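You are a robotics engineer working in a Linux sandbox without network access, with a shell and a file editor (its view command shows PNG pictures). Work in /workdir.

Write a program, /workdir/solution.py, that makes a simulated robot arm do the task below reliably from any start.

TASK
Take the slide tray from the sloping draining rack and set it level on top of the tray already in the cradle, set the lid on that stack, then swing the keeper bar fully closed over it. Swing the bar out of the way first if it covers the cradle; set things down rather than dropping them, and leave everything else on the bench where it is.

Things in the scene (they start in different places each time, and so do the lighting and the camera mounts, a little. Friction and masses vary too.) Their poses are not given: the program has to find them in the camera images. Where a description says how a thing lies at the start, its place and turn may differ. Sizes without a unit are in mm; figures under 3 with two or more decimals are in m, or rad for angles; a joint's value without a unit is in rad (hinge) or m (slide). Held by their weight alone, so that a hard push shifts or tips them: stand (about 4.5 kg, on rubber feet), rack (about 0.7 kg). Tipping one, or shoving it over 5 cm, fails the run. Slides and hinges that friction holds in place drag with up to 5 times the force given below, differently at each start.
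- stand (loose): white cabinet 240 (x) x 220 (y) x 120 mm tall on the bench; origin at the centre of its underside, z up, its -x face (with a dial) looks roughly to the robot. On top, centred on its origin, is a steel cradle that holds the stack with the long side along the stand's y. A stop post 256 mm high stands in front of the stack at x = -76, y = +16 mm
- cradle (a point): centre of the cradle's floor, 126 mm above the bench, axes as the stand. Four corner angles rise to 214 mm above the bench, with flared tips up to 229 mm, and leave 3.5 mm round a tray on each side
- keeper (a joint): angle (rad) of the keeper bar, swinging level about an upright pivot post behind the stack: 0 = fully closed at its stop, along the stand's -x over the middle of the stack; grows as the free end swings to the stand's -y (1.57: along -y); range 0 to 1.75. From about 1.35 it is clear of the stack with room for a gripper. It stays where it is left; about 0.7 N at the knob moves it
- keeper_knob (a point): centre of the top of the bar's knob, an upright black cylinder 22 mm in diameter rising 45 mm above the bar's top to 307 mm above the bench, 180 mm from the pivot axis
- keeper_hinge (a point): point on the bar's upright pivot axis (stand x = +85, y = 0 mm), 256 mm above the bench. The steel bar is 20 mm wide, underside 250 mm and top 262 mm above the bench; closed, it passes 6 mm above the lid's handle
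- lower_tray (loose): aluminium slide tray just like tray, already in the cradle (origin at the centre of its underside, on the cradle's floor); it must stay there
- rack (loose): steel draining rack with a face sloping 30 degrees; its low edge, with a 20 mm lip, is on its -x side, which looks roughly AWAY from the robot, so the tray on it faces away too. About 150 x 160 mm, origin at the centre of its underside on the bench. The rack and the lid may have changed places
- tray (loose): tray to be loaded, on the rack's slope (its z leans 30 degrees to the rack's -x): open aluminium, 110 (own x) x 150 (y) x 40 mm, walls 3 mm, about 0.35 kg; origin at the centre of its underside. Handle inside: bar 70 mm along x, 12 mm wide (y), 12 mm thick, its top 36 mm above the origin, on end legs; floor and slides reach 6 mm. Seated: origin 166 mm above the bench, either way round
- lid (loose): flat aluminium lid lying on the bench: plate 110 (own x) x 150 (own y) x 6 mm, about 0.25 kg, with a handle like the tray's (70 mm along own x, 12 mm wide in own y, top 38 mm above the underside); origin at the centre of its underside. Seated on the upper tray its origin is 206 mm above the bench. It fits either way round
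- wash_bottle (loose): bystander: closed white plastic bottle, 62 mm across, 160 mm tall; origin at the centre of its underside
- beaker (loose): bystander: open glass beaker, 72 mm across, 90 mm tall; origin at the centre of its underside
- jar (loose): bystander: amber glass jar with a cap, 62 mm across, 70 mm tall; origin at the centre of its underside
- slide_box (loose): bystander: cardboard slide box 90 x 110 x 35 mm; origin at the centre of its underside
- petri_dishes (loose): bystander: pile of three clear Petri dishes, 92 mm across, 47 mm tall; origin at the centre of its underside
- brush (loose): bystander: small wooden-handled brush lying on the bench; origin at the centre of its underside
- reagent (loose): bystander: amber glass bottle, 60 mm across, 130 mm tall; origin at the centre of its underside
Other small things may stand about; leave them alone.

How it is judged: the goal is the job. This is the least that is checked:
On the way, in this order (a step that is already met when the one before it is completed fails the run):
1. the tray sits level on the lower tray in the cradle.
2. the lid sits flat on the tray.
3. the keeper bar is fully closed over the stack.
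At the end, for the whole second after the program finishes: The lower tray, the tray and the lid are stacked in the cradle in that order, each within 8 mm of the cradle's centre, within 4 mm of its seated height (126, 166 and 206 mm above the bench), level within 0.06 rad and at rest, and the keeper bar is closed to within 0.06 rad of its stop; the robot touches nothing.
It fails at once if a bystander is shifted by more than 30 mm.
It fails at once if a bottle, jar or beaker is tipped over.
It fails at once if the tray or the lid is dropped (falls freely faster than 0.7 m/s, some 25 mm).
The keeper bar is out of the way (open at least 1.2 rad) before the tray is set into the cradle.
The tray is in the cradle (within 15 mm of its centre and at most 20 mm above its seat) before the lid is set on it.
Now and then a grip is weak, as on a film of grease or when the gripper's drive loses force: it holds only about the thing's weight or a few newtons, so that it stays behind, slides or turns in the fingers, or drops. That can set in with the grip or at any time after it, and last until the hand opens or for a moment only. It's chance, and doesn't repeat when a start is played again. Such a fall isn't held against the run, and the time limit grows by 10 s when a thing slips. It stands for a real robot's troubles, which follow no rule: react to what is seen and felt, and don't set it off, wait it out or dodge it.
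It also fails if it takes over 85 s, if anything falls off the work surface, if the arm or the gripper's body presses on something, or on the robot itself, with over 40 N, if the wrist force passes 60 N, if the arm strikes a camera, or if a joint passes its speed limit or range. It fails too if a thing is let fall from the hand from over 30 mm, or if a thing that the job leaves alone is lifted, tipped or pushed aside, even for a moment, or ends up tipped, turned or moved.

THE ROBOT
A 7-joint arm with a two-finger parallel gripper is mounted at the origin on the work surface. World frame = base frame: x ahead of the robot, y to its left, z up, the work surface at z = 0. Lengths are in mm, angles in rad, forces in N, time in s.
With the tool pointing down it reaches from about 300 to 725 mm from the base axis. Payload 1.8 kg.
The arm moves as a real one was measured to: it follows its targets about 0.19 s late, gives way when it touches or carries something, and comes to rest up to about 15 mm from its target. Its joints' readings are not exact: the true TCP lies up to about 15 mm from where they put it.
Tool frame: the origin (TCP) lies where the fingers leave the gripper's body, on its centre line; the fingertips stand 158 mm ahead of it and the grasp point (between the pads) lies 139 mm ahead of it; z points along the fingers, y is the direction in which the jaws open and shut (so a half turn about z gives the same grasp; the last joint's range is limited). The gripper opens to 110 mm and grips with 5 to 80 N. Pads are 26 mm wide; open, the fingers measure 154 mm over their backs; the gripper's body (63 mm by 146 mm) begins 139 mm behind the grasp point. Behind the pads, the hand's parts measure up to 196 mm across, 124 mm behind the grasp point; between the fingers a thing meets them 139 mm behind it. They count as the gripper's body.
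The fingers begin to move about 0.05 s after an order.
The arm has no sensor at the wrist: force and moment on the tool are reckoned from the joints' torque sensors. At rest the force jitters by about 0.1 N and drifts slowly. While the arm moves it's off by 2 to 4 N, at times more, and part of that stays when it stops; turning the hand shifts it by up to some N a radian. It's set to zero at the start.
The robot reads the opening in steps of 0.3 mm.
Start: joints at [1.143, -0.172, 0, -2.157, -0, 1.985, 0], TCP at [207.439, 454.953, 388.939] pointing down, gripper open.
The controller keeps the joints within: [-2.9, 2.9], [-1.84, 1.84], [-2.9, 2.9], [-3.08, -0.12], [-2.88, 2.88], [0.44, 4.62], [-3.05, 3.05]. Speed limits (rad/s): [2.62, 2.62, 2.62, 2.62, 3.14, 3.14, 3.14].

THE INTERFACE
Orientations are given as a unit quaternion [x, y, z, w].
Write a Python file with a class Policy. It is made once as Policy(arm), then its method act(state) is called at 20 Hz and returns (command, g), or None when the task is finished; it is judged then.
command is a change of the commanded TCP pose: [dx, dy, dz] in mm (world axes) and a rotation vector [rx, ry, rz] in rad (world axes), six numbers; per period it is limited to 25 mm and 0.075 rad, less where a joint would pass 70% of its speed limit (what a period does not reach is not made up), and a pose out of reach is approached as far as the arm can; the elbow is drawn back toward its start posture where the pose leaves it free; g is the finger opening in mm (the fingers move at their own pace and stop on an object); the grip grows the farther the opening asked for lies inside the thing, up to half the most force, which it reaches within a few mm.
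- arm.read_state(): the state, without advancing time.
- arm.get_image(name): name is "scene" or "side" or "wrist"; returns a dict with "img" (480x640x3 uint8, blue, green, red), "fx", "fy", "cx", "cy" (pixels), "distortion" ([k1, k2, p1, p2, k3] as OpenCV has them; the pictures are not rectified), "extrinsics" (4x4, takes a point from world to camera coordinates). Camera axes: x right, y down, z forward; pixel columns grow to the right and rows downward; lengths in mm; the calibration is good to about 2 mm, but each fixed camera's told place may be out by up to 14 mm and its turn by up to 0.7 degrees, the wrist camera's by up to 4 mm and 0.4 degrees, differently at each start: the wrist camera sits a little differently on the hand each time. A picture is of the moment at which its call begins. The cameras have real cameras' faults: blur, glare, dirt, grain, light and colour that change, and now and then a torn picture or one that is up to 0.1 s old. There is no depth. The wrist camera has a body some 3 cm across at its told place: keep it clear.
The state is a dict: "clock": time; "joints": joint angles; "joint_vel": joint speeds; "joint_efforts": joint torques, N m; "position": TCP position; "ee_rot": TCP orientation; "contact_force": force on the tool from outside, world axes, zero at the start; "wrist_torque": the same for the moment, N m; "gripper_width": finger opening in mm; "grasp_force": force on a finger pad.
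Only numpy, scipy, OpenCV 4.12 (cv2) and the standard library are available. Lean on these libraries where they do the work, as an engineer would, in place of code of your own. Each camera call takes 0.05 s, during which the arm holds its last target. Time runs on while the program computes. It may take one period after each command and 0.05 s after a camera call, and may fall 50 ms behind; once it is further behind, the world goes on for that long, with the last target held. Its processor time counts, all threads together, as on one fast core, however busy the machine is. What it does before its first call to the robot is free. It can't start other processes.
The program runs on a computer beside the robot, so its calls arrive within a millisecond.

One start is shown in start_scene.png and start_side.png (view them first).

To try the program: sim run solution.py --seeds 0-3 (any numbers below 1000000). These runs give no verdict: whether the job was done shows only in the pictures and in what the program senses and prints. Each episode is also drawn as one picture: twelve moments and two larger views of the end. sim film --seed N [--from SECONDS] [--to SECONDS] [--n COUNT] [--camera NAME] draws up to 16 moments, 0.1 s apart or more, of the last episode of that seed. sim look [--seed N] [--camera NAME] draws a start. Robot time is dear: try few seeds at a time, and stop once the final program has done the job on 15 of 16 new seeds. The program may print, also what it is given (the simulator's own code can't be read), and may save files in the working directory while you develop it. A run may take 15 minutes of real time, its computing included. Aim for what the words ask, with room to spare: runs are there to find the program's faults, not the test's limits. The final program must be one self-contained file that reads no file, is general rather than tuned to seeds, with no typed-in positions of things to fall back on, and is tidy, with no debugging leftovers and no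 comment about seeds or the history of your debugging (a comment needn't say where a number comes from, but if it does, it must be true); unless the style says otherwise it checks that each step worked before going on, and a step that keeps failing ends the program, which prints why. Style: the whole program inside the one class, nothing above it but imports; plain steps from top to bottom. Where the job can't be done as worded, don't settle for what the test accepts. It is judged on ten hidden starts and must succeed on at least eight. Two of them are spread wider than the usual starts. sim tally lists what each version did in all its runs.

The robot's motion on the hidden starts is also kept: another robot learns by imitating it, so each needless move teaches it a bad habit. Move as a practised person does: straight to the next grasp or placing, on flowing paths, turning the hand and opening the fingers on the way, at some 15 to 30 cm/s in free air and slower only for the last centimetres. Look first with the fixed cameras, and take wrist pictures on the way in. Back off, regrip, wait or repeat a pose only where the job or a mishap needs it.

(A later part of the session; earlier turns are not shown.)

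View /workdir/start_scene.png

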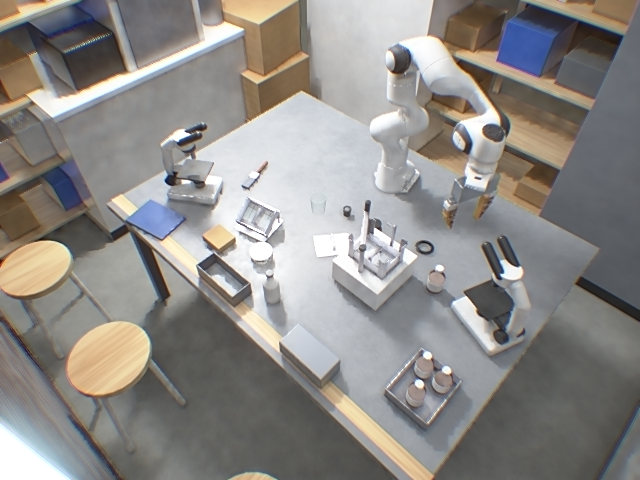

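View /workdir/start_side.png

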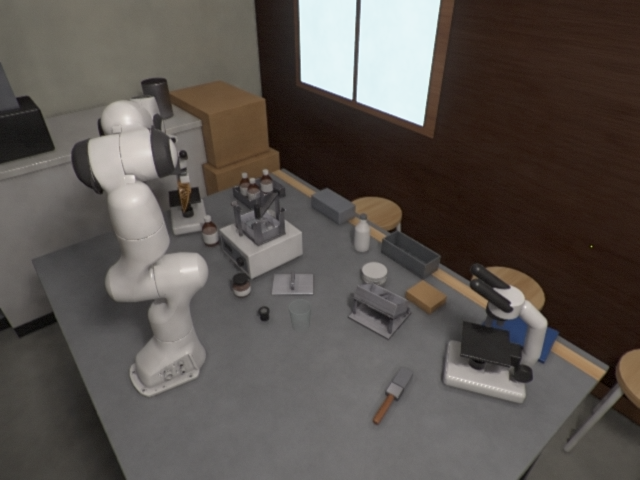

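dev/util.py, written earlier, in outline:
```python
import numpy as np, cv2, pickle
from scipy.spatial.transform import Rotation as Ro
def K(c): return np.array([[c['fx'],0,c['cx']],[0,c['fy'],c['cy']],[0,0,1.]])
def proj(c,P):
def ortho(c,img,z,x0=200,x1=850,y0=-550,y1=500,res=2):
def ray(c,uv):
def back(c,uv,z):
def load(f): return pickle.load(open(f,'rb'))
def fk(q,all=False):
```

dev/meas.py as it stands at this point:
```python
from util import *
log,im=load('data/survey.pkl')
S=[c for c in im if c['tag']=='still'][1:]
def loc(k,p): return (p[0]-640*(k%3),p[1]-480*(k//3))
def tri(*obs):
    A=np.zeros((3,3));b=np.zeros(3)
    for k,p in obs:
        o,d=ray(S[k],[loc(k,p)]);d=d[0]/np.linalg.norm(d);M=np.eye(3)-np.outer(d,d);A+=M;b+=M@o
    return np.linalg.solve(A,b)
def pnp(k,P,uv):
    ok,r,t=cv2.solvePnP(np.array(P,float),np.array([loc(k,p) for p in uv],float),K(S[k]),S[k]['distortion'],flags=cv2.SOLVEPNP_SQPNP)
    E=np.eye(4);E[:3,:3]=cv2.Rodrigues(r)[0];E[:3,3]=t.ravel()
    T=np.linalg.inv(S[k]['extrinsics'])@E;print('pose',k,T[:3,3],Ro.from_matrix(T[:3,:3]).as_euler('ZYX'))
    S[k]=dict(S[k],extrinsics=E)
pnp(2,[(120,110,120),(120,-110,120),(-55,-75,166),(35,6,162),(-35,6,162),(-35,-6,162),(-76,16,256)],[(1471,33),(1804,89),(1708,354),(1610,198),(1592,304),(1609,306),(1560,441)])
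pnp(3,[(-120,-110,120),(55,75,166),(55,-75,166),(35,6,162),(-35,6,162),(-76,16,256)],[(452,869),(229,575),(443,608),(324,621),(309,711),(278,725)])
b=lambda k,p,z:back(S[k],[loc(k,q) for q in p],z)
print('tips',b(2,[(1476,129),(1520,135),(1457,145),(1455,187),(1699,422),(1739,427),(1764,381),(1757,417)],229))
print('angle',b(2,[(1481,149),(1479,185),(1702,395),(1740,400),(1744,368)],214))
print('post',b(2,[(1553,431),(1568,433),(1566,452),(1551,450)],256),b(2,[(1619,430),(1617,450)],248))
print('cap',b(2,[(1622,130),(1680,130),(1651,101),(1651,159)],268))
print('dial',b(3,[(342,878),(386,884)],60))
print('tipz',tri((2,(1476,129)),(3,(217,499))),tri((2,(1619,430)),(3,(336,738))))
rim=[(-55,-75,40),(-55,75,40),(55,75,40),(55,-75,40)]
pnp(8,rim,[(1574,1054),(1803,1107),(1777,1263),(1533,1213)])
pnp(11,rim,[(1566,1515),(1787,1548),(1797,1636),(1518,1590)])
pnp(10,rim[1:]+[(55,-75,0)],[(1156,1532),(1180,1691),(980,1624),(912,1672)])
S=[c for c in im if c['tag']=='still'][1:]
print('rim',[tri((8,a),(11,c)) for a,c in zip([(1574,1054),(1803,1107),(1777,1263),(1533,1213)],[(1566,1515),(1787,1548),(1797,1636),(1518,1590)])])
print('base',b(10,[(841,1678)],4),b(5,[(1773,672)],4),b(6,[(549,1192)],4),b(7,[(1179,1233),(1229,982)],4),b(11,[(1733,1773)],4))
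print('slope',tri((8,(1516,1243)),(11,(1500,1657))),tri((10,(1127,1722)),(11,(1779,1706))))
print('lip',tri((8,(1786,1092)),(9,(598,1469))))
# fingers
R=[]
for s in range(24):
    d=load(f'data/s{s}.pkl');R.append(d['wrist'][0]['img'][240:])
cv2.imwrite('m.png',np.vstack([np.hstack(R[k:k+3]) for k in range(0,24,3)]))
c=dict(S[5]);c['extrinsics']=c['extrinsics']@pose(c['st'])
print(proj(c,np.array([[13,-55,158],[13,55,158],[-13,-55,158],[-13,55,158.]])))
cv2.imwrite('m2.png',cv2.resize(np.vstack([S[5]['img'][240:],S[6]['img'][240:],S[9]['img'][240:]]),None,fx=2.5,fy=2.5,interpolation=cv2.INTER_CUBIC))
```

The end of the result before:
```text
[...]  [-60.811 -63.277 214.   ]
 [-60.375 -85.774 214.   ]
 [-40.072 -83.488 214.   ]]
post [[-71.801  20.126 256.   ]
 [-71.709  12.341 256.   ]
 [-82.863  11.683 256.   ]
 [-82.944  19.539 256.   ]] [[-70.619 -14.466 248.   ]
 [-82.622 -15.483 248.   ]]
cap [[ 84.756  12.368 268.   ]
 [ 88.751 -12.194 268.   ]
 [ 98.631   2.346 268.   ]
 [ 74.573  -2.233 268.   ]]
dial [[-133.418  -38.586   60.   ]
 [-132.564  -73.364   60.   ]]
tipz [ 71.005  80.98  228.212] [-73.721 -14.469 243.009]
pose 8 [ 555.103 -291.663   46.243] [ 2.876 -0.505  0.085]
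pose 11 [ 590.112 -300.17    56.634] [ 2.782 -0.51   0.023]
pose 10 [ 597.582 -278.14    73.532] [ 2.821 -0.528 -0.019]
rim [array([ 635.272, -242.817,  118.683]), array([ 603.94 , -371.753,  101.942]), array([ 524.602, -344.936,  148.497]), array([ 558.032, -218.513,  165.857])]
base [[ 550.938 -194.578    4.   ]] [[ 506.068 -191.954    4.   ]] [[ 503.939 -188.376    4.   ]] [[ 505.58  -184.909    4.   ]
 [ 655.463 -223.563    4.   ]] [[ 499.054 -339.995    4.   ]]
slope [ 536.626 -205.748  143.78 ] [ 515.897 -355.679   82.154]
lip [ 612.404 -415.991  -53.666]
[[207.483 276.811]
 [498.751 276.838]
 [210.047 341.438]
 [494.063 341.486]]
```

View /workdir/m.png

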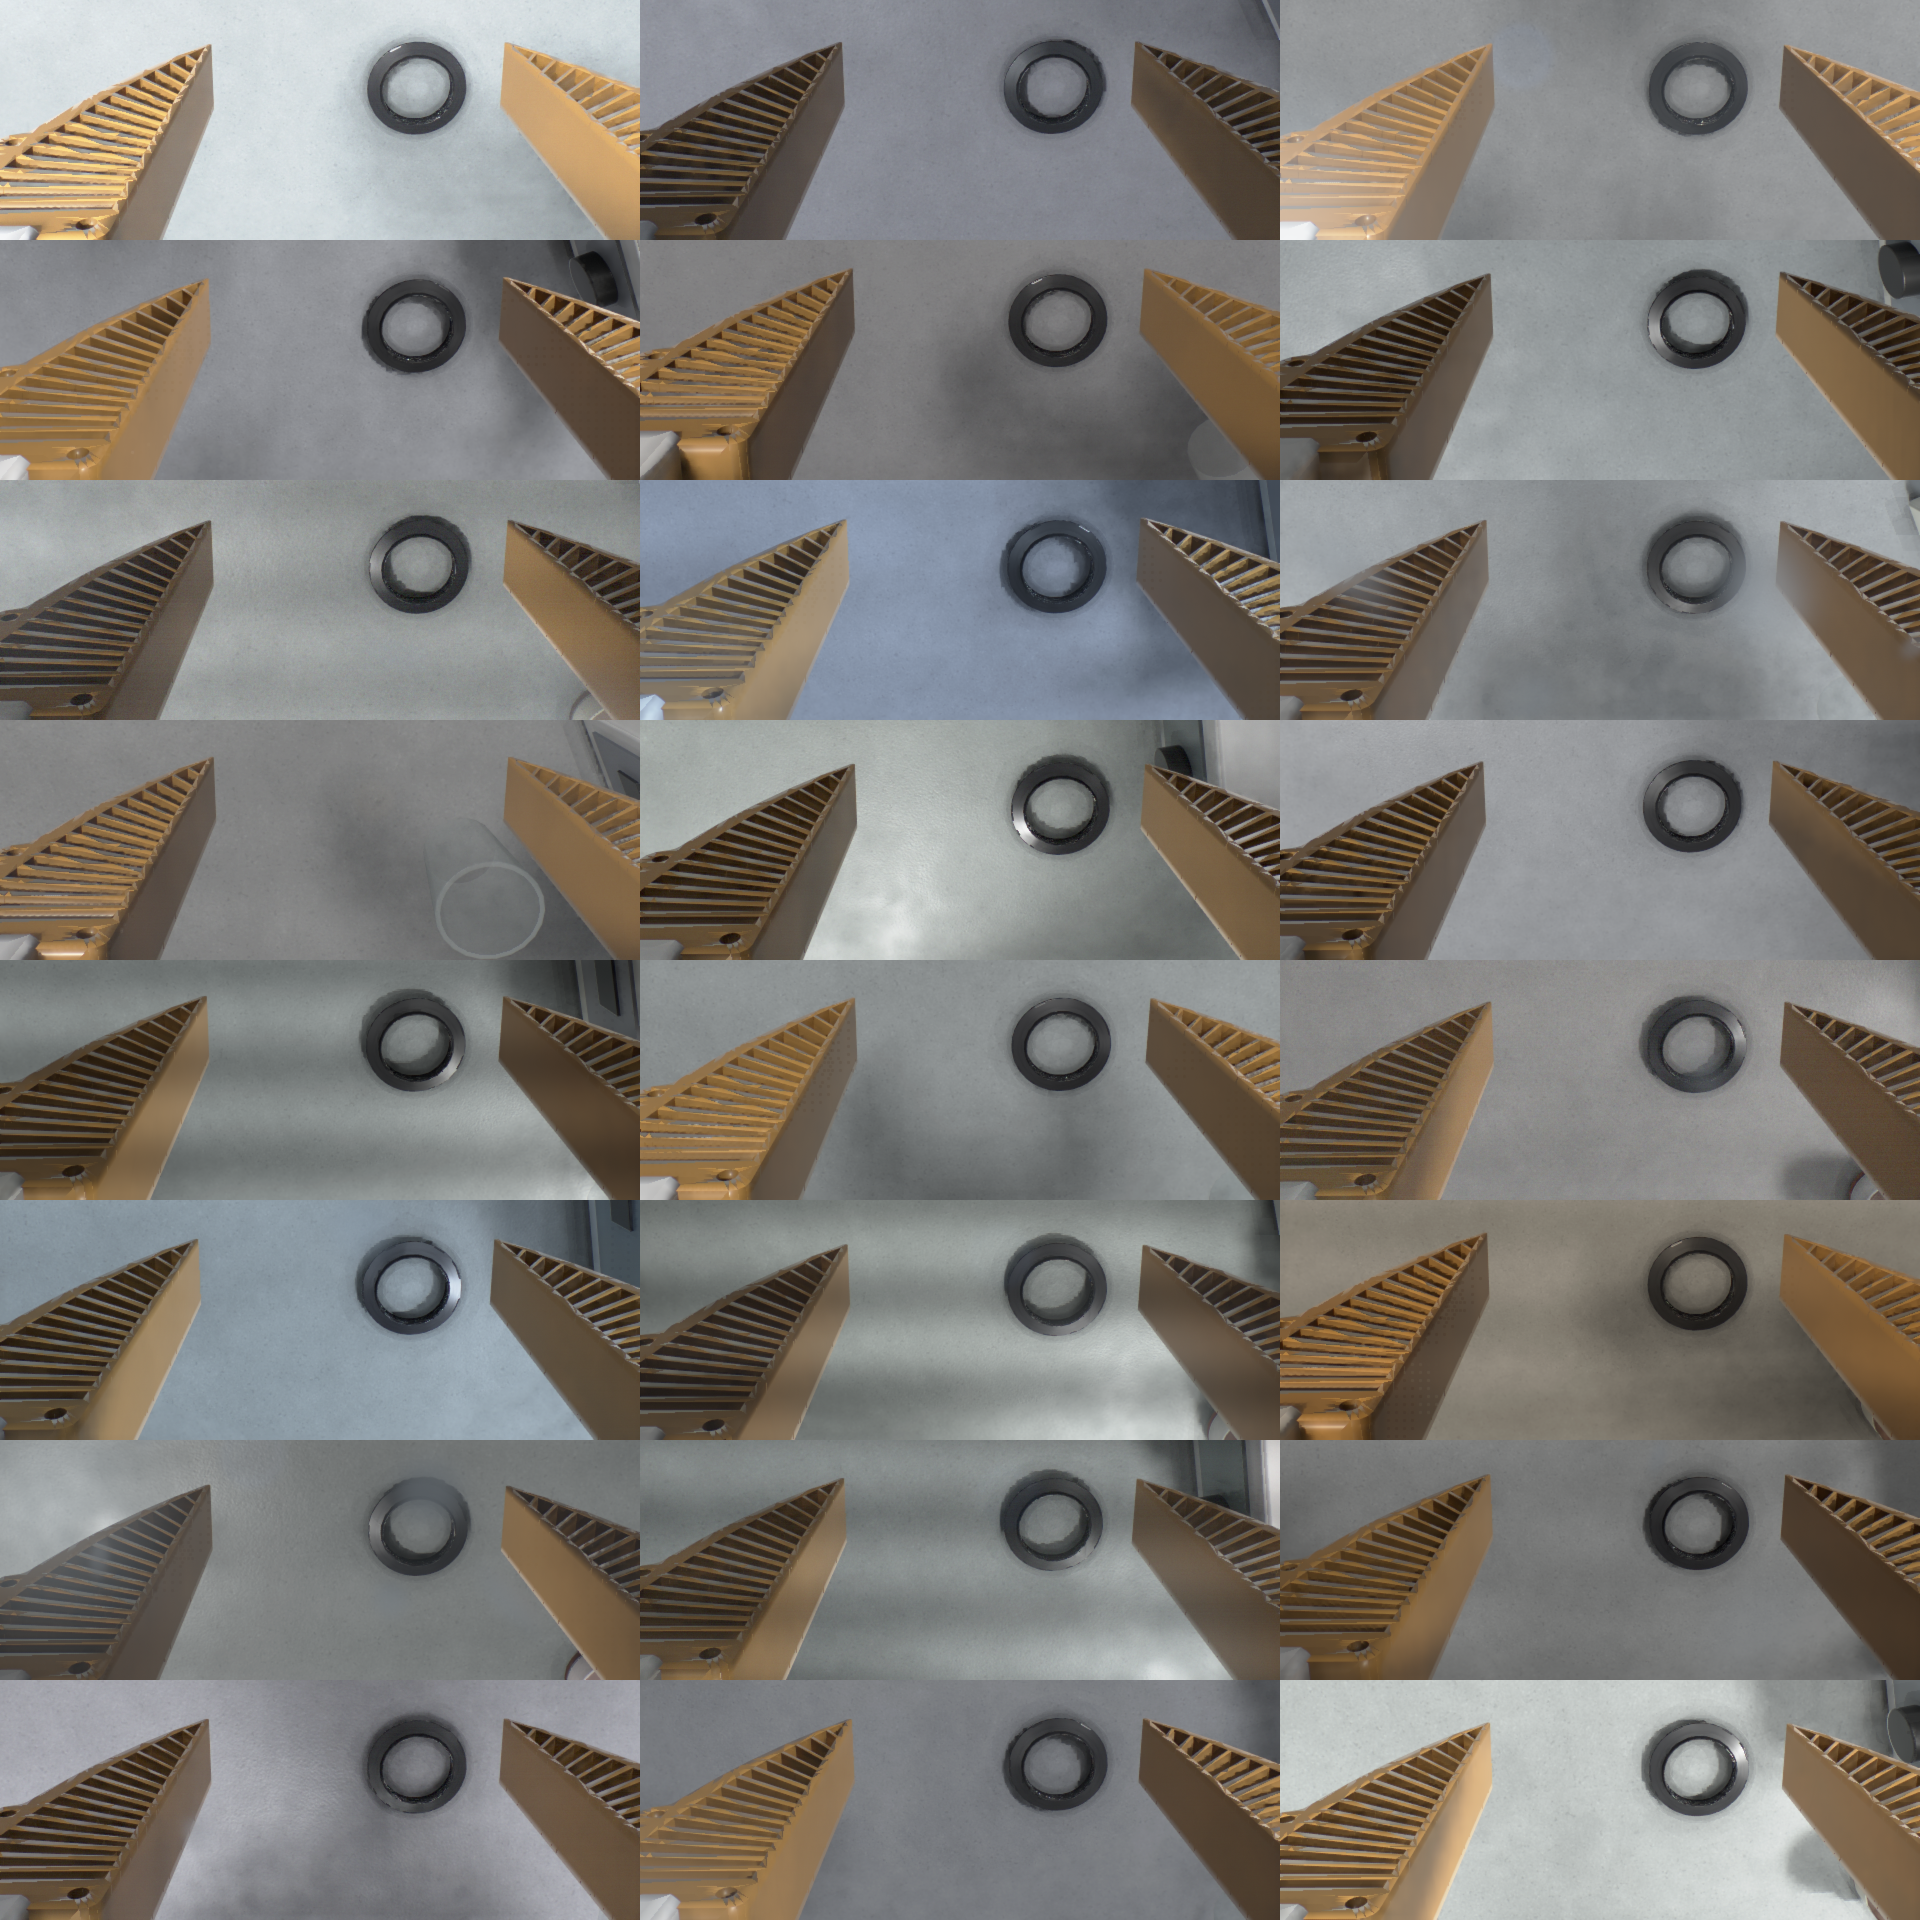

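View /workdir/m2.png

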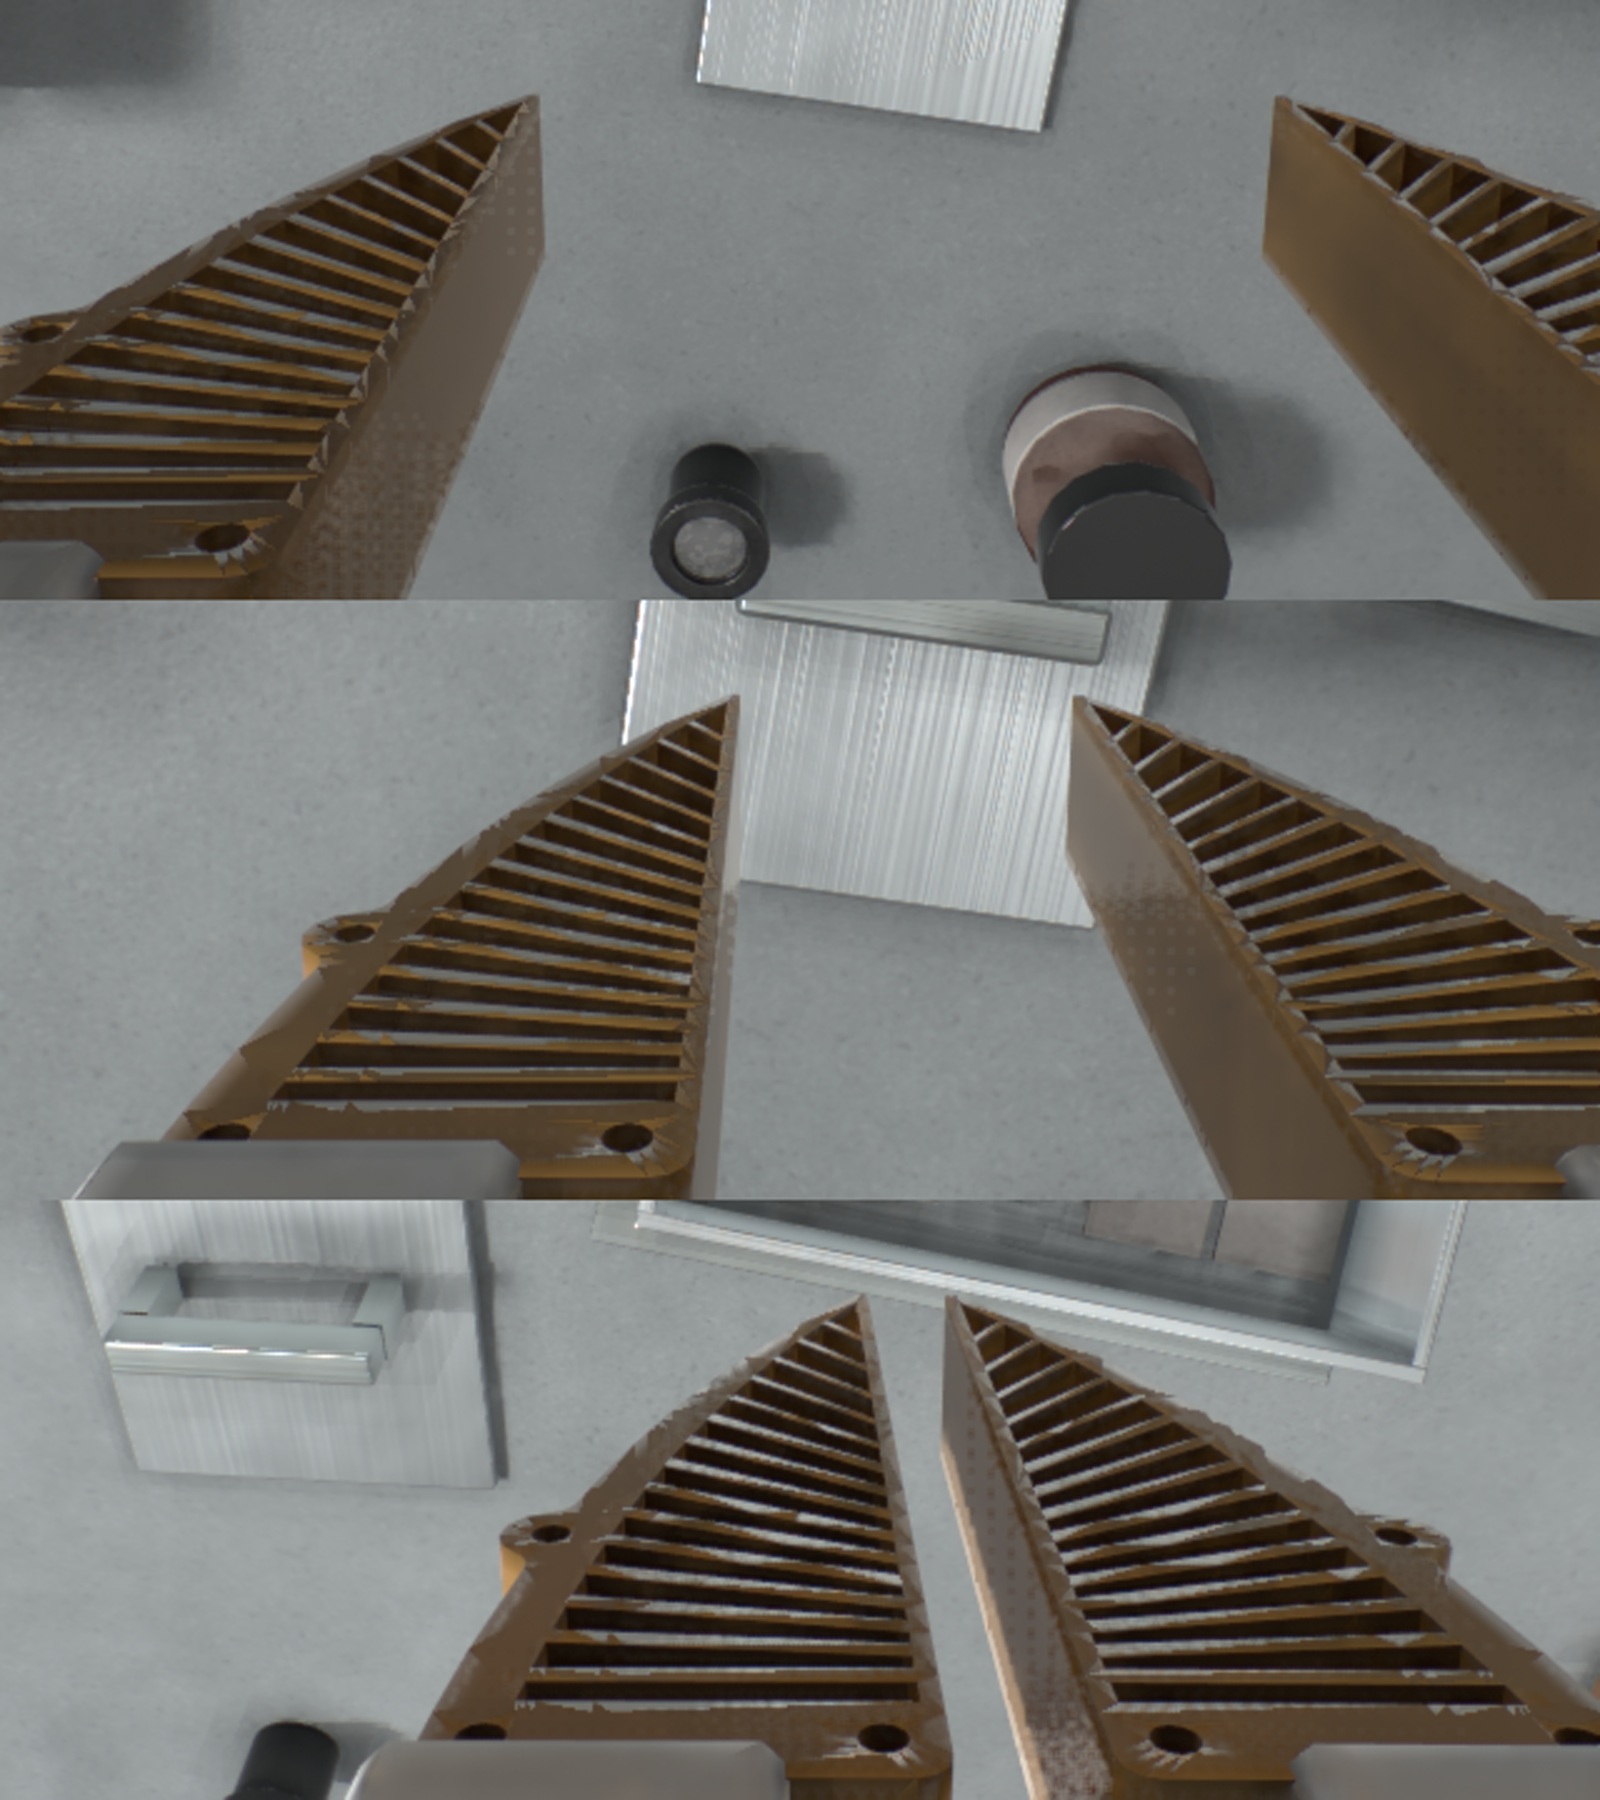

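```bash
cd /workdir; cat > dev/vision.txt <<'E'
    # ------------------------------------------------------------------ shapes

    @staticmethod
    def frame(xyz=(0, 0, 0), yaw=0.0, pitch=0.0, roll=0.0):
        pose = np.eye(4)
        pose[:3, :3] = Rotation.from_euler("ZYX", [yaw, pitch, roll]).as_matrix()
        pose[:3, 3] = xyz
        return pose

    @staticmethod
    def moved(pose, change):
        """The pose shifted by change[:3] and turned in place by change[3:], in world axes."""
        change = np.asarray(change, float)
        out = pose.copy()
        out[:3, 3] += change[:3]
        if len(change) > 3:
            out[:3, :3] = cv2.Rodrigues(change[3:])[0] @ pose[:3, :3]
        return out

    @staticmethod
    def between(start, end):
        """The change that takes start to end (see moved)."""
        turn = Rotation.from_matrix(end[:3, :3] @ start[:3, :3].T).as_rotvec()
        return np.concatenate([end[:3, 3] - start[:3, 3], turn])

    @staticmethod
    def heading(pose):
        return np.arctan2(pose[1, 0], pose[0, 0])

    @staticmethod
    def wrap(angle):
        return (angle + np.pi) % (2 * np.pi) - np.pi

    def box(self, xs, ys, zs, parent=np.eye(4)):
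        spans = np.array([xs, ys, zs], float)
        return parent @ self.frame(spans.mean(1)), np.ptp(spans, axis=1) / 2

    def shape(self, boxes, spacing, cylinders=()):
        """Points along the edges of a union of boxes and upright cylinders.

        A row of "edge" holds place, direction and, for a cylinder's outline, its signed radius.
        """
        solid = {"to_box": np.array([np.linalg.inv(pose) for pose, _ in boxes]),
                 "half": np.array([half for _, half in boxes])}
        signs = list(itertools.product((-1, 1), repeat=2))
        rows = []
        for (pose, half), a, (sb, sc) in itertools.product(boxes, range(3), signs):
            b, c = (a + 1) % 3, (a + 2) % 3
            axes = pose[:3, :3].T
            count = int(round(2 * half[a] / spacing))
            for along in (np.arange(count) * 2 + 1 - count) / max(count, 1) * half[a]:
                point = pose[:3, 3] + along * axes[a] + sb * half[b] * axes[b] + sc * half[c] * axes[c]
                around = np.array([[*(point + 0.3 * (i * axes[b] + j * axes[c])), 1] for i, j in signs])
                inside = np.abs(solid["to_box"][:, :3] @ around.T) < solid["half"][:, :, None]
                if inside.all(1).any(0).sum() % 2:  # a seam between flush boxes is no edge
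                    rows.append([*point, *axes[a], 0])
        for x, y, radius, low, high in cylinders:
            for angle in np.linspace(0, 2 * np.pi, int(12 * radius / spacing), endpoint=False):
                cos, sin = np.cos(angle), np.sin(angle)
                rows.append([x + radius * cos, y + radius * sin, high, -sin, cos, 0, 0])
            for z, side in itertools.product(np.arange(low + spacing / 2, high, spacing), (-1, 1)):
                rows.append([x, y, z, 0, 0, 1, side * radius])
        return dict(solid, edge=np.array(rows))

    def build_shapes(self, spacing):
        box = self.box

        def handle(floor, top, at):
            return [box((-35, 35), (-6, 6), (top - 12, top), at)] + [
                box((27 * s, 35 * s), (-6, 6), (floor, top - 12), at) for s in (-1, 1)]

        def tray(z):
            at = self.frame((0, 0, z))
            walls = [box((52 * s, 55 * s), (-75, 75), (0, 40), at) for s in (-1, 1)]
            walls += [box((-52, 52), (72 * s, 75 * s), (0, 40), at) for s in (-1, 1)]
            return walls + [box((-52, 52), (-72, 72), (0, 4), at)] + handle(4, 36, at)

        def lid(z):
            at = self.frame((0, 0, z))
            return [box((-55, 55), (-75, 75), (0, 6), at)] + handle(6, 38, at)

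        stand = [box((-120, 120), (-110, 110), (4, 120)), box((-81, -71), (12, 20), (120, 256))]
        for sx, sy in itertools.product((-1, 1), repeat=2):
            stand += [
                box((58.5 * sx, 60.5 * sx), (58.5 * sy, 80.5 * sy), (120, 214)),
                box((38.5 * sx, 58.5 * sx), (78.5 * sy, 80.5 * sy), (120, 214)),
                box((-1, 1), (-11, 11), (0, 18), self.frame((59.5 * sx, 69.5 * sy, 214), pitch=0.6 * sx)),
                box((-11, 11), (-1, 1), (0, 18), self.frame((49.5 * sx, 79.5 * sy, 214), roll=-0.6 * sy))]
        stand += tray(126)
        pivot = [(85, 0, 9, 120, 250)]
        return {
            "tray": self.shape(tray(0), spacing),
            "lid": self.shape(lid(0), spacing * 0.7),
            "stand": self.shape(stand, spacing * 1.5, pivot),
            "stand+tray": self.shape(stand + tray(166), spacing * 1.5, pivot),
            "stand+lid": self.shape(stand + tray(166) + lid(206), spacing * 1.5, pivot),
            "bar": self.shape([box((-190, 0), (-10, 10), (250, 262))], spacing * 0.7,
                              [(-180, 0, 11, 262, 307), (0, 0, 13, 262, 268)])}

    # ------------------------------------------------------------------ pictures

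    def develop(self, shots, shrink=1):
        """Average and rectify pictures of one view and work out their edge maps."""
        shot = shots[0]
        matrix = np.array([[shot["fx"], 0, shot["cx"]], [0, shot["fy"], shot["cy"]], [0, 0, 1]])
        key = matrix.tobytes()
        if key not in self.lens_maps:
            self.lens_maps[key] = cv2.initUndistortRectifyMap(
                matrix, np.asarray(shot["distortion"]), None, matrix, (640, 480), cv2.CV_32FC1)
        grey = sum(cv2.cvtColor(s["img"].astype(np.float32), cv2.COLOR_BGR2GRAY) for s in shots) / len(shots)
        grey = cv2.remap(grey, *self.lens_maps[key], cv2.INTER_LINEAR, borderMode=cv2.BORDER_REPLICATE)
        grey = cv2.GaussianBlur(grey, (5, 5), 0.7)

        def gradient(image):
            return [cv2.Sobel(image, cv2.CV_32F, d, 1 - d, scale=1 / 8) for d in (1, 0)]

        slope = gradient(grey)
        gx, gy = gradient(cv2.pyrDown(grey)) if shrink == 2 else slope
        power = gx * gx + gy * gy
        grain = float(np.sqrt(np.percentile(power[::5, ::5], 30)))
        power += (1.0 + 2.5 * grain) ** 2
        # Doubled edge angle, levelled in contrast: the same for a dark and a bright thing.
        field = cv2.merge([(gx * gx - gy * gy) / power, 2 * gx * gy / power])
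        extrinsics = np.asarray(shot["extrinsics"])
        return {"slope": cv2.merge(slope), "field": cv2.GaussianBlur(field, (5, 5), 0.7), "shrink": shrink,
                "faint": 0.8 + 1.5 * grain, "matrix": matrix @ extrinsics[:3],
                "eye": np.linalg.inv(extrinsics)[:3, 3], "free": np.ones((480, 640), np.uint8)}

    @staticmethod
    def project(view, points):
        image = points @ view["matrix"][:, :3].T + view["matrix"][:, 3]
        return image[..., :2] / np.maximum(image[..., 2:], 1.0)

    @staticmethod
    def hidden(points, eye, shape, pose):
        """Which points have one of the shape's boxes between them and the eye."""
        to_box = (shape["to_box"] @ np.linalg.inv(pose))[:, :3]
        start = to_box[:, :, :3] @ points.T + to_box[:, :, 3:]
        step = 1 / ((to_box @ np.append(eye, 1))[:, :, None] - start + 1e-9)
        middle, span = -start * step, np.abs((shape["half"][:, :, None] - 0.15) * step)
        enter, leave = (middle - span).max(1), (middle + span).min(1)
        return ((enter < leave) & (leave > 0)).any(0)

    def outline(self, view, shape, pose, screens=(), crop=True):
        """Visible edge points: in the world, in the picture, and their normals in the picture."""
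        edge = shape["edge"]
        points = edge[:, :3] @ pose[:3, :3].T + pose[:3, 3]
        along = edge[:, 3:6] @ pose[:3, :3].T
        if edge[:, 6].any():
            aside = np.cross(along, points - view["eye"])
            points = points + edge[:, 6:] * aside / np.linalg.norm(aside, axis=1, keepdims=True)
        pixels = self.project(view, points)
        tangent = self.project(view, points + along) - pixels
        normals = tangent[:, ::-1] * (1, -1) / (np.linalg.norm(tangent, axis=1, keepdims=True) + 1e-9)
        keep = np.arange(len(points))
        if crop:
            keep = keep[((pixels > 6) & (pixels < (633, 473))).all(1)]
            keep = keep[view["free"][pixels[keep, 1].astype(int), pixels[keep, 0].astype(int)] > 0]
        for screen in ((shape, pose), *screens):
            keep = keep[~self.hidden(points[keep], view["eye"], *screen)]
        return points[keep], pixels[keep], normals[keep]

    def match(self, view, shape, pose, shifts=np.zeros((1, 3)), screens=(), crop=True):
        """How well the picture's edges follow the shape's, for each shift of the pose."""
        points, _, normals = self.outline(view, shape, pose, screens, crop)
        if len(points) < 8:
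            return np.zeros(len(shifts))
        matrix = view["matrix"] / np.array([[view["shrink"]], [view["shrink"]], [1]])
        base = (matrix[:, :3] @ points.T + matrix[:, 3:]).astype(np.float32)
        offset = (matrix[:, :3] @ shifts.T).astype(np.float32)
        u, v, depth = offset[:, :, None] + base[:, None, :]
        found = cv2.remap(view["field"], u / depth, v / depth, cv2.INTER_NEAREST)
        nx, ny = normals.T
        wanted = np.stack([nx * nx - ny * ny, 2 * nx * ny], 1).astype(np.float32)
        return np.einsum("ij,j->i", found.reshape(len(shifts), -1), wanted.ravel()) / (len(points) + 8)

    def search_near(self, view, shape, pose, reach, step, turns, screens=(), heights=(0,)):
        """The best match on a grid of shifts and turns about a pose: (score, pose)."""
        line = np.arange(-reach, reach + 0.1, step)
        shifts = np.stack(np.meshgrid(line, line, heights), -1).reshape(-1, 3)
        scores = np.array([self.match(view, shape, self.moved(pose, (0, 0, 0, 0, 0, turn)), shifts, screens)
                           for turn in turns])
        i, j = np.unravel_index(scores.argmax(), scores.shape)
        return scores[i, j], self.moved(pose, (*shifts[j], 0, 0, turns[i]))

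    def search_bench(self, views, name, z, pitch, turns, taken=()):
        """Find a thing anywhere in reach with the fixed cameras: (score, mean pose, pose per camera).

        turns are counted from the direction away from the robot; taken lists (place, radius) to skip.
        """
        step, tile = 8, 30
        shape = self.coarse[name]
        grid = np.stack(np.meshgrid(np.arange(120, 840, step), np.arange(-720, 720, step), [z],
                                    indexing="ij"), -1)[:, :, 0].astype(float)
        radius = np.linalg.norm(grid[..., :2], axis=2)
        allowed = (radius > 290) & (radius < 800)
        for place, clearance in taken:
            allowed &= np.linalg.norm(grid[..., :2] - place[:2], axis=2) > clearance
        scores = np.zeros((len(views), len(turns), *allowed.shape), np.float32)
        outward = np.zeros(allowed.shape)
        for i, j in itertools.product(*(range(0, n, tile) for n in allowed.shape)):
            rows, cols = np.nonzero(allowed[i:i + tile, j:j + tile])
            if not len(rows):
                continue
            rows, cols = rows + i, cols + j
            centre = grid[rows, cols].mean(0)
            outward[rows, cols] = bearing = np.arctan2(centre[1], centre[0])
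            for k, turn in enumerate(turns):
                pose = self.frame(centre, bearing + turn, pitch)
                for c, view in enumerate(views):
                    scores[c, k, rows, cols] = self.match(view, shape, pose, grid[rows, cols] - centre, crop=False)

        # Each camera proposes its best places; both must agree, give or take their calibration.
        results = []
        for c in range(len(views)):
            best = scores[c].max(0)
            for _ in range(4):
                i, j = np.unravel_index(best.argmax(), best.shape)
                best[max(i - 3, 0):i + 4, max(j - 3, 0):j + 4] = 0
                pose = self.frame(grid[i, j], outward[i, j] + turns[scores[c, :, i, j].argmax()], pitch)
                own = self.search_near(views[c], shape, pose, 8, 2, np.linspace(-0.09, 0.09, 7))
                hits = [own if view is views[c] else self.search_near(view, shape, own[1], 45, 3, (-0.03, 0, 0.03))
                        for view in views]
                poses = [hit[1] for hit in hits]
                results.append((np.mean([hit[0] for hit in hits]),
                                self.moved(poses[0], self.between(*poses) / 2), poses))
        return max(results, key=lambda result: result[0])

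    def fit(self, view, shape, pose, prior, spread, screens=()):
        """Pull a pose onto the picture's edges, held to a prior pose with the given spread.

        Returns the pose, the share of edge points that found their edge, and their number.
        """
        offsets = np.arange(-11, 12, dtype=np.float32)
        stiffness = np.diag(1 / np.square(spread))
        for windows in ((6.0, 4.0, 3.0), (3.0, 2.0, 1.5), (1.5, 1.2)):
            points, pixels, normals = self.outline(view, shape, pose, screens)
            if len(points) < 25:
                return pose, 0.0, 0
            probes = (pixels[:, None] + offsets[:, None] * normals[:, None]).astype(np.float32)
            slope = cv2.remap(view["slope"], probes, None, cv2.INTER_LINEAR)
            across = np.abs((slope * normals[:, None]).sum(2))
            left, mid, right = across[:, :-2], across[:, 1:-1], across[:, 2:]
            peak = (mid >= left) & (mid > right) & (mid > view["faint"])
            peak &= mid > 0.85 * np.linalg.norm(slope[:, 1:-1], axis=2)
            strength = peak * mid / (mid + 5 * view["faint"])
            where = offsets[1:-1] + peak * 0.5 * (right - left) / np.maximum(2 * mid - left - right, 1e-6)

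            matrix = view["matrix"]
            depth = points @ matrix[2, :3] + matrix[2, 3]
            pull = (normals @ matrix[:2, :3] - np.outer((normals * pixels).sum(1), matrix[2, :3])) / depth[:, None]
            jacobian = np.hstack([pull, np.cross(points - pose[:3, 3], pull)])
            to_prior = self.between(pose, prior)
            change, rows = np.zeros(6), np.arange(len(points))
            for window in windows:
                miss = where - (jacobian @ change)[:, None]
                merit = strength * np.exp(-0.5 * (miss / window) ** 2)
                pick = merit.argmax(1)
                weighted = jacobian.T * merit[rows, pick] / 9.0
                change = np.linalg.solve(weighted @ jacobian + stiffness,
                                         weighted @ where[rows, pick] + stiffness @ to_prior)
            pose = self.moved(pose, change)
        hit = peak[rows, pick] & (np.abs(miss[rows, pick]) < 1.5)
        return pose, hit.mean(), int(hit.sum())

    def bar_pose(self, stand, angle):
        return stand @ self.frame((85, 0, 0), angle)
E
cat > dev/vis.py <<'E'
from util import *
import itertools,time
from scipy.spatial.transform import Rotation
cv2.setNumThreads(1)
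exec("class V:\n"+open('/workdir/dev/vision.txt').read())
v=V();v.lens_maps={};v.coarse=v.build_shapes(20);v.fine=v.build_shapes(5)
def draw(img,view,shape,T,col=(0,255,0),sc=1,screens=()):
    for p in v.outline(view,shape,T,screens)[1]: cv2.circle(img,tuple(np.round(((p+.5)*sc-.5)*8).astype(int)),6,col,-1,cv2.LINE_AA,3)
def und(c,img=None): return cv2.undistort(c['img'] if img is None else img,K(c),c['distortion'])
def show(T): return np.r_[T[:3,3].round(1),Ro.from_matrix(T[:3,:3]).as_euler('ZYX')]
E
cat > dev/t1.py <<'E'
from vis import *
print({k:len(s['edge']) for k,s in v.coarse.items()})
log,im=load('data/survey.pkl')
S=[c for c in im if c['tag']=='still'][1:]
G={'stand':v.frame((582,292,0),-.165),'lid':v.frame((503,-82,0),1.42),'tray':v.frame((555,-290,50),2.87,-.5236)}
out=[]
for k,n,T in [(1,'stand',0),(2,'stand',0),(3,'stand',0),(4,'stand',0),(5,'lid',0),(6,'lid',0),(7,'lid',0),(8,'tray',0),(9,'tray',v.frame((590,-295,50),2.8,-.5236)),(10,'tray',v.frame((590,-295,50),2.8,-.5236)),(11,'tray',v.frame((590,-295,50),2.8,-.5236))]:
    T0=G[n] if isinstance(T,int) else T
    t=time.time();view=v.develop([S[k]],2);t1=time.time()
    sc,T=v.search_near(view,v.coarse[n],T0,30,2.5,np.linspace(-.09,.09,7),heights=(-10,0,10));t2=time.time()
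    T,q,c=v.fit(view,v.fine[n],T,T,(20,20,10,.02,.02,.1));t3=time.time()
    print(k,n,round(sc,2),show(T),round(q,2),c,np.diff([t,t1,t2,t3]))
    I=cv2.resize(und(S[k]),None,fx=1.5,fy=1.5);draw(I,view,v.fine[n],T,sc=1.5)
    if n=='stand':
        A=np.arange(-.05,1.8,.01);s=[v.match(view,v.coarse['bar'],v.bar_pose(T,a))[0] for a in A];print(A[np.argmax(s)],max(s));draw(I,view,v.fine['bar'],v.bar_pose(T,A[np.argmax(s)]),(0,0,255),1.5)
    if k in(2,3,4,6,9,10): out.append(I)
cv2.imwrite('m.png',np.vstack([np.hstack(out[k:k+2]) for k in (0,2,4)]))
for c in im:
  if c['tag']=='mv':
    n='stand' if c['st']['clock']<6 else 'lid'
    view=v.develop([c],2);sc,T=v.search_near(view,v.coarse[n],G[n],30,2.5,np.linspace(-.09,.09,7))
    T,q,cn=v.fit(view,v.fine[n],T,T,(20,20,10,.02,.02,.1));print(round(c['st']['clock'],2),n,round(sc,2),show(T),round(q,2),cn)
E
export OMP_NUM_THREADS=1; python3 dev/t1.py
```

View /workdir/m.png

```text
{'tray': 154, 'lid': 116, 'stand': 363, 'stand+tray': 451, 'stand+lid': 469, 'bar': 90}
1 stand 0.5 [585.1   288.3     6.6    -0.173  -0.016  -0.   ] 0.6 500 [0.011 0.022 0.01 ]
1.0200000000000002 0.5552107
2 stand 0.43 [584.3   288.7     6.4    -0.169  -0.017  -0.003] 0.57 445 [0.004 0.019 0.01 ]
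1.0200000000000002 0.43299916
3 stand 0.44 [581.2   297.3    10.1    -0.165  -0.019   0.01 ] 0.61 502 [0.004 0.031 0.011]
1.0300000000000002 0.44736004
4 stand 0.49 [582.5   282.7    -1.5    -0.175  -0.016  -0.011] 0.54 440 [0.005 0.021 0.011]
1.0300000000000002 0.38138407
5 lid 0.71 [509.7   -94.1    -4.4     1.405   0.009   0.002] 0.87 255 [0.003 0.005 0.004]
6 lid 0.6 [507.9   -90.     -0.5     1.412  -0.     -0.023] 0.85 248 [0.003 0.006 0.004]
7 lid 0.48 [509.2   -87.      0.6     1.408   0.006  -0.004] 0.76 190 [0.003 0.005 0.003]
8 tray 0.53 [ 556.4   -290.      56.8      2.879   -0.503    0.018] 0.78 316 [0.003 0.007 0.005]
9 tray 0.58 [ 590.2   -303.      55.2      2.782   -0.504    0.028] 0.85 349 [0.003 0.007 0.005]
10 tray 0.55 [ 596.9   -295.4     58.       2.812   -0.491   -0.004] 0.81 307 [0.004 0.007 0.004]
11 tray 0.6 [ 590.    -299.7     58.4      2.793   -0.506    0.01 ] 0.77 280 [0.006 0.007 0.004]
2.3 stand 0.4 [584.2   293.9     8.8    -0.175  -0.009   0.004] 0.6 391
2.55 stand 0.42 [588.3  292.1    5.5   -0.18  -0.03   0.01] 0.56 392
2.8 stand 0.4 [586.8   290.3     5.4    -0.181  -0.027   0.004] 0.56 410
3.05 stand 0.45 [586.6   288.1     3.9    -0.182  -0.025  -0.002] 0.59 495
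3.3 stand 0.43 [586.7   286.9     3.     -0.178  -0.023  -0.004] 0.54 452
3.55 stand 0.47 [585.3   288.4     6.4    -0.174  -0.018   0.002] 0.61 510
3.8 stand 0.52 [585.2   288.1     6.2    -0.173  -0.018  -0.   ] 0.6 504
4.05 stand 0.48 [585.4   288.2     6.1    -0.175  -0.019   0.001] 0.6 503
9.75 lid 0.0 [ 473.   -112.      0.      1.33    0.      0.  ] 0.0 0
10.0 lid 0.0 [ 473.   -112.      0.      1.33    0.      0.  ] 0.0 0
10.25 lid 0.24 [518.   -94.5    0.     1.42   0.     0.  ] 0.0 0
10.5 lid 0.58 [507.5   -95.4    -1.9     1.375   0.006  -0.012] 0.76 199
10.75 lid 0.72 [509.    -95.2    -1.9     1.387   0.001  -0.033] 0.86 289
11.0 lid 0.68 [509.4   -94.5    -4.3     1.396   0.006   0.001] 0.88 298
11.25 lid 0.68 [509.6   -94.1    -4.5     1.405   0.011   0.003] 0.89 262
11.5 lid 0.68 [509.7   -94.     -4.2     1.405   0.006   0.003] 0.89 299
11.75 lid 0.68 [509.7   -94.     -4.3     1.405   0.008   0.003] 0.9 304
```

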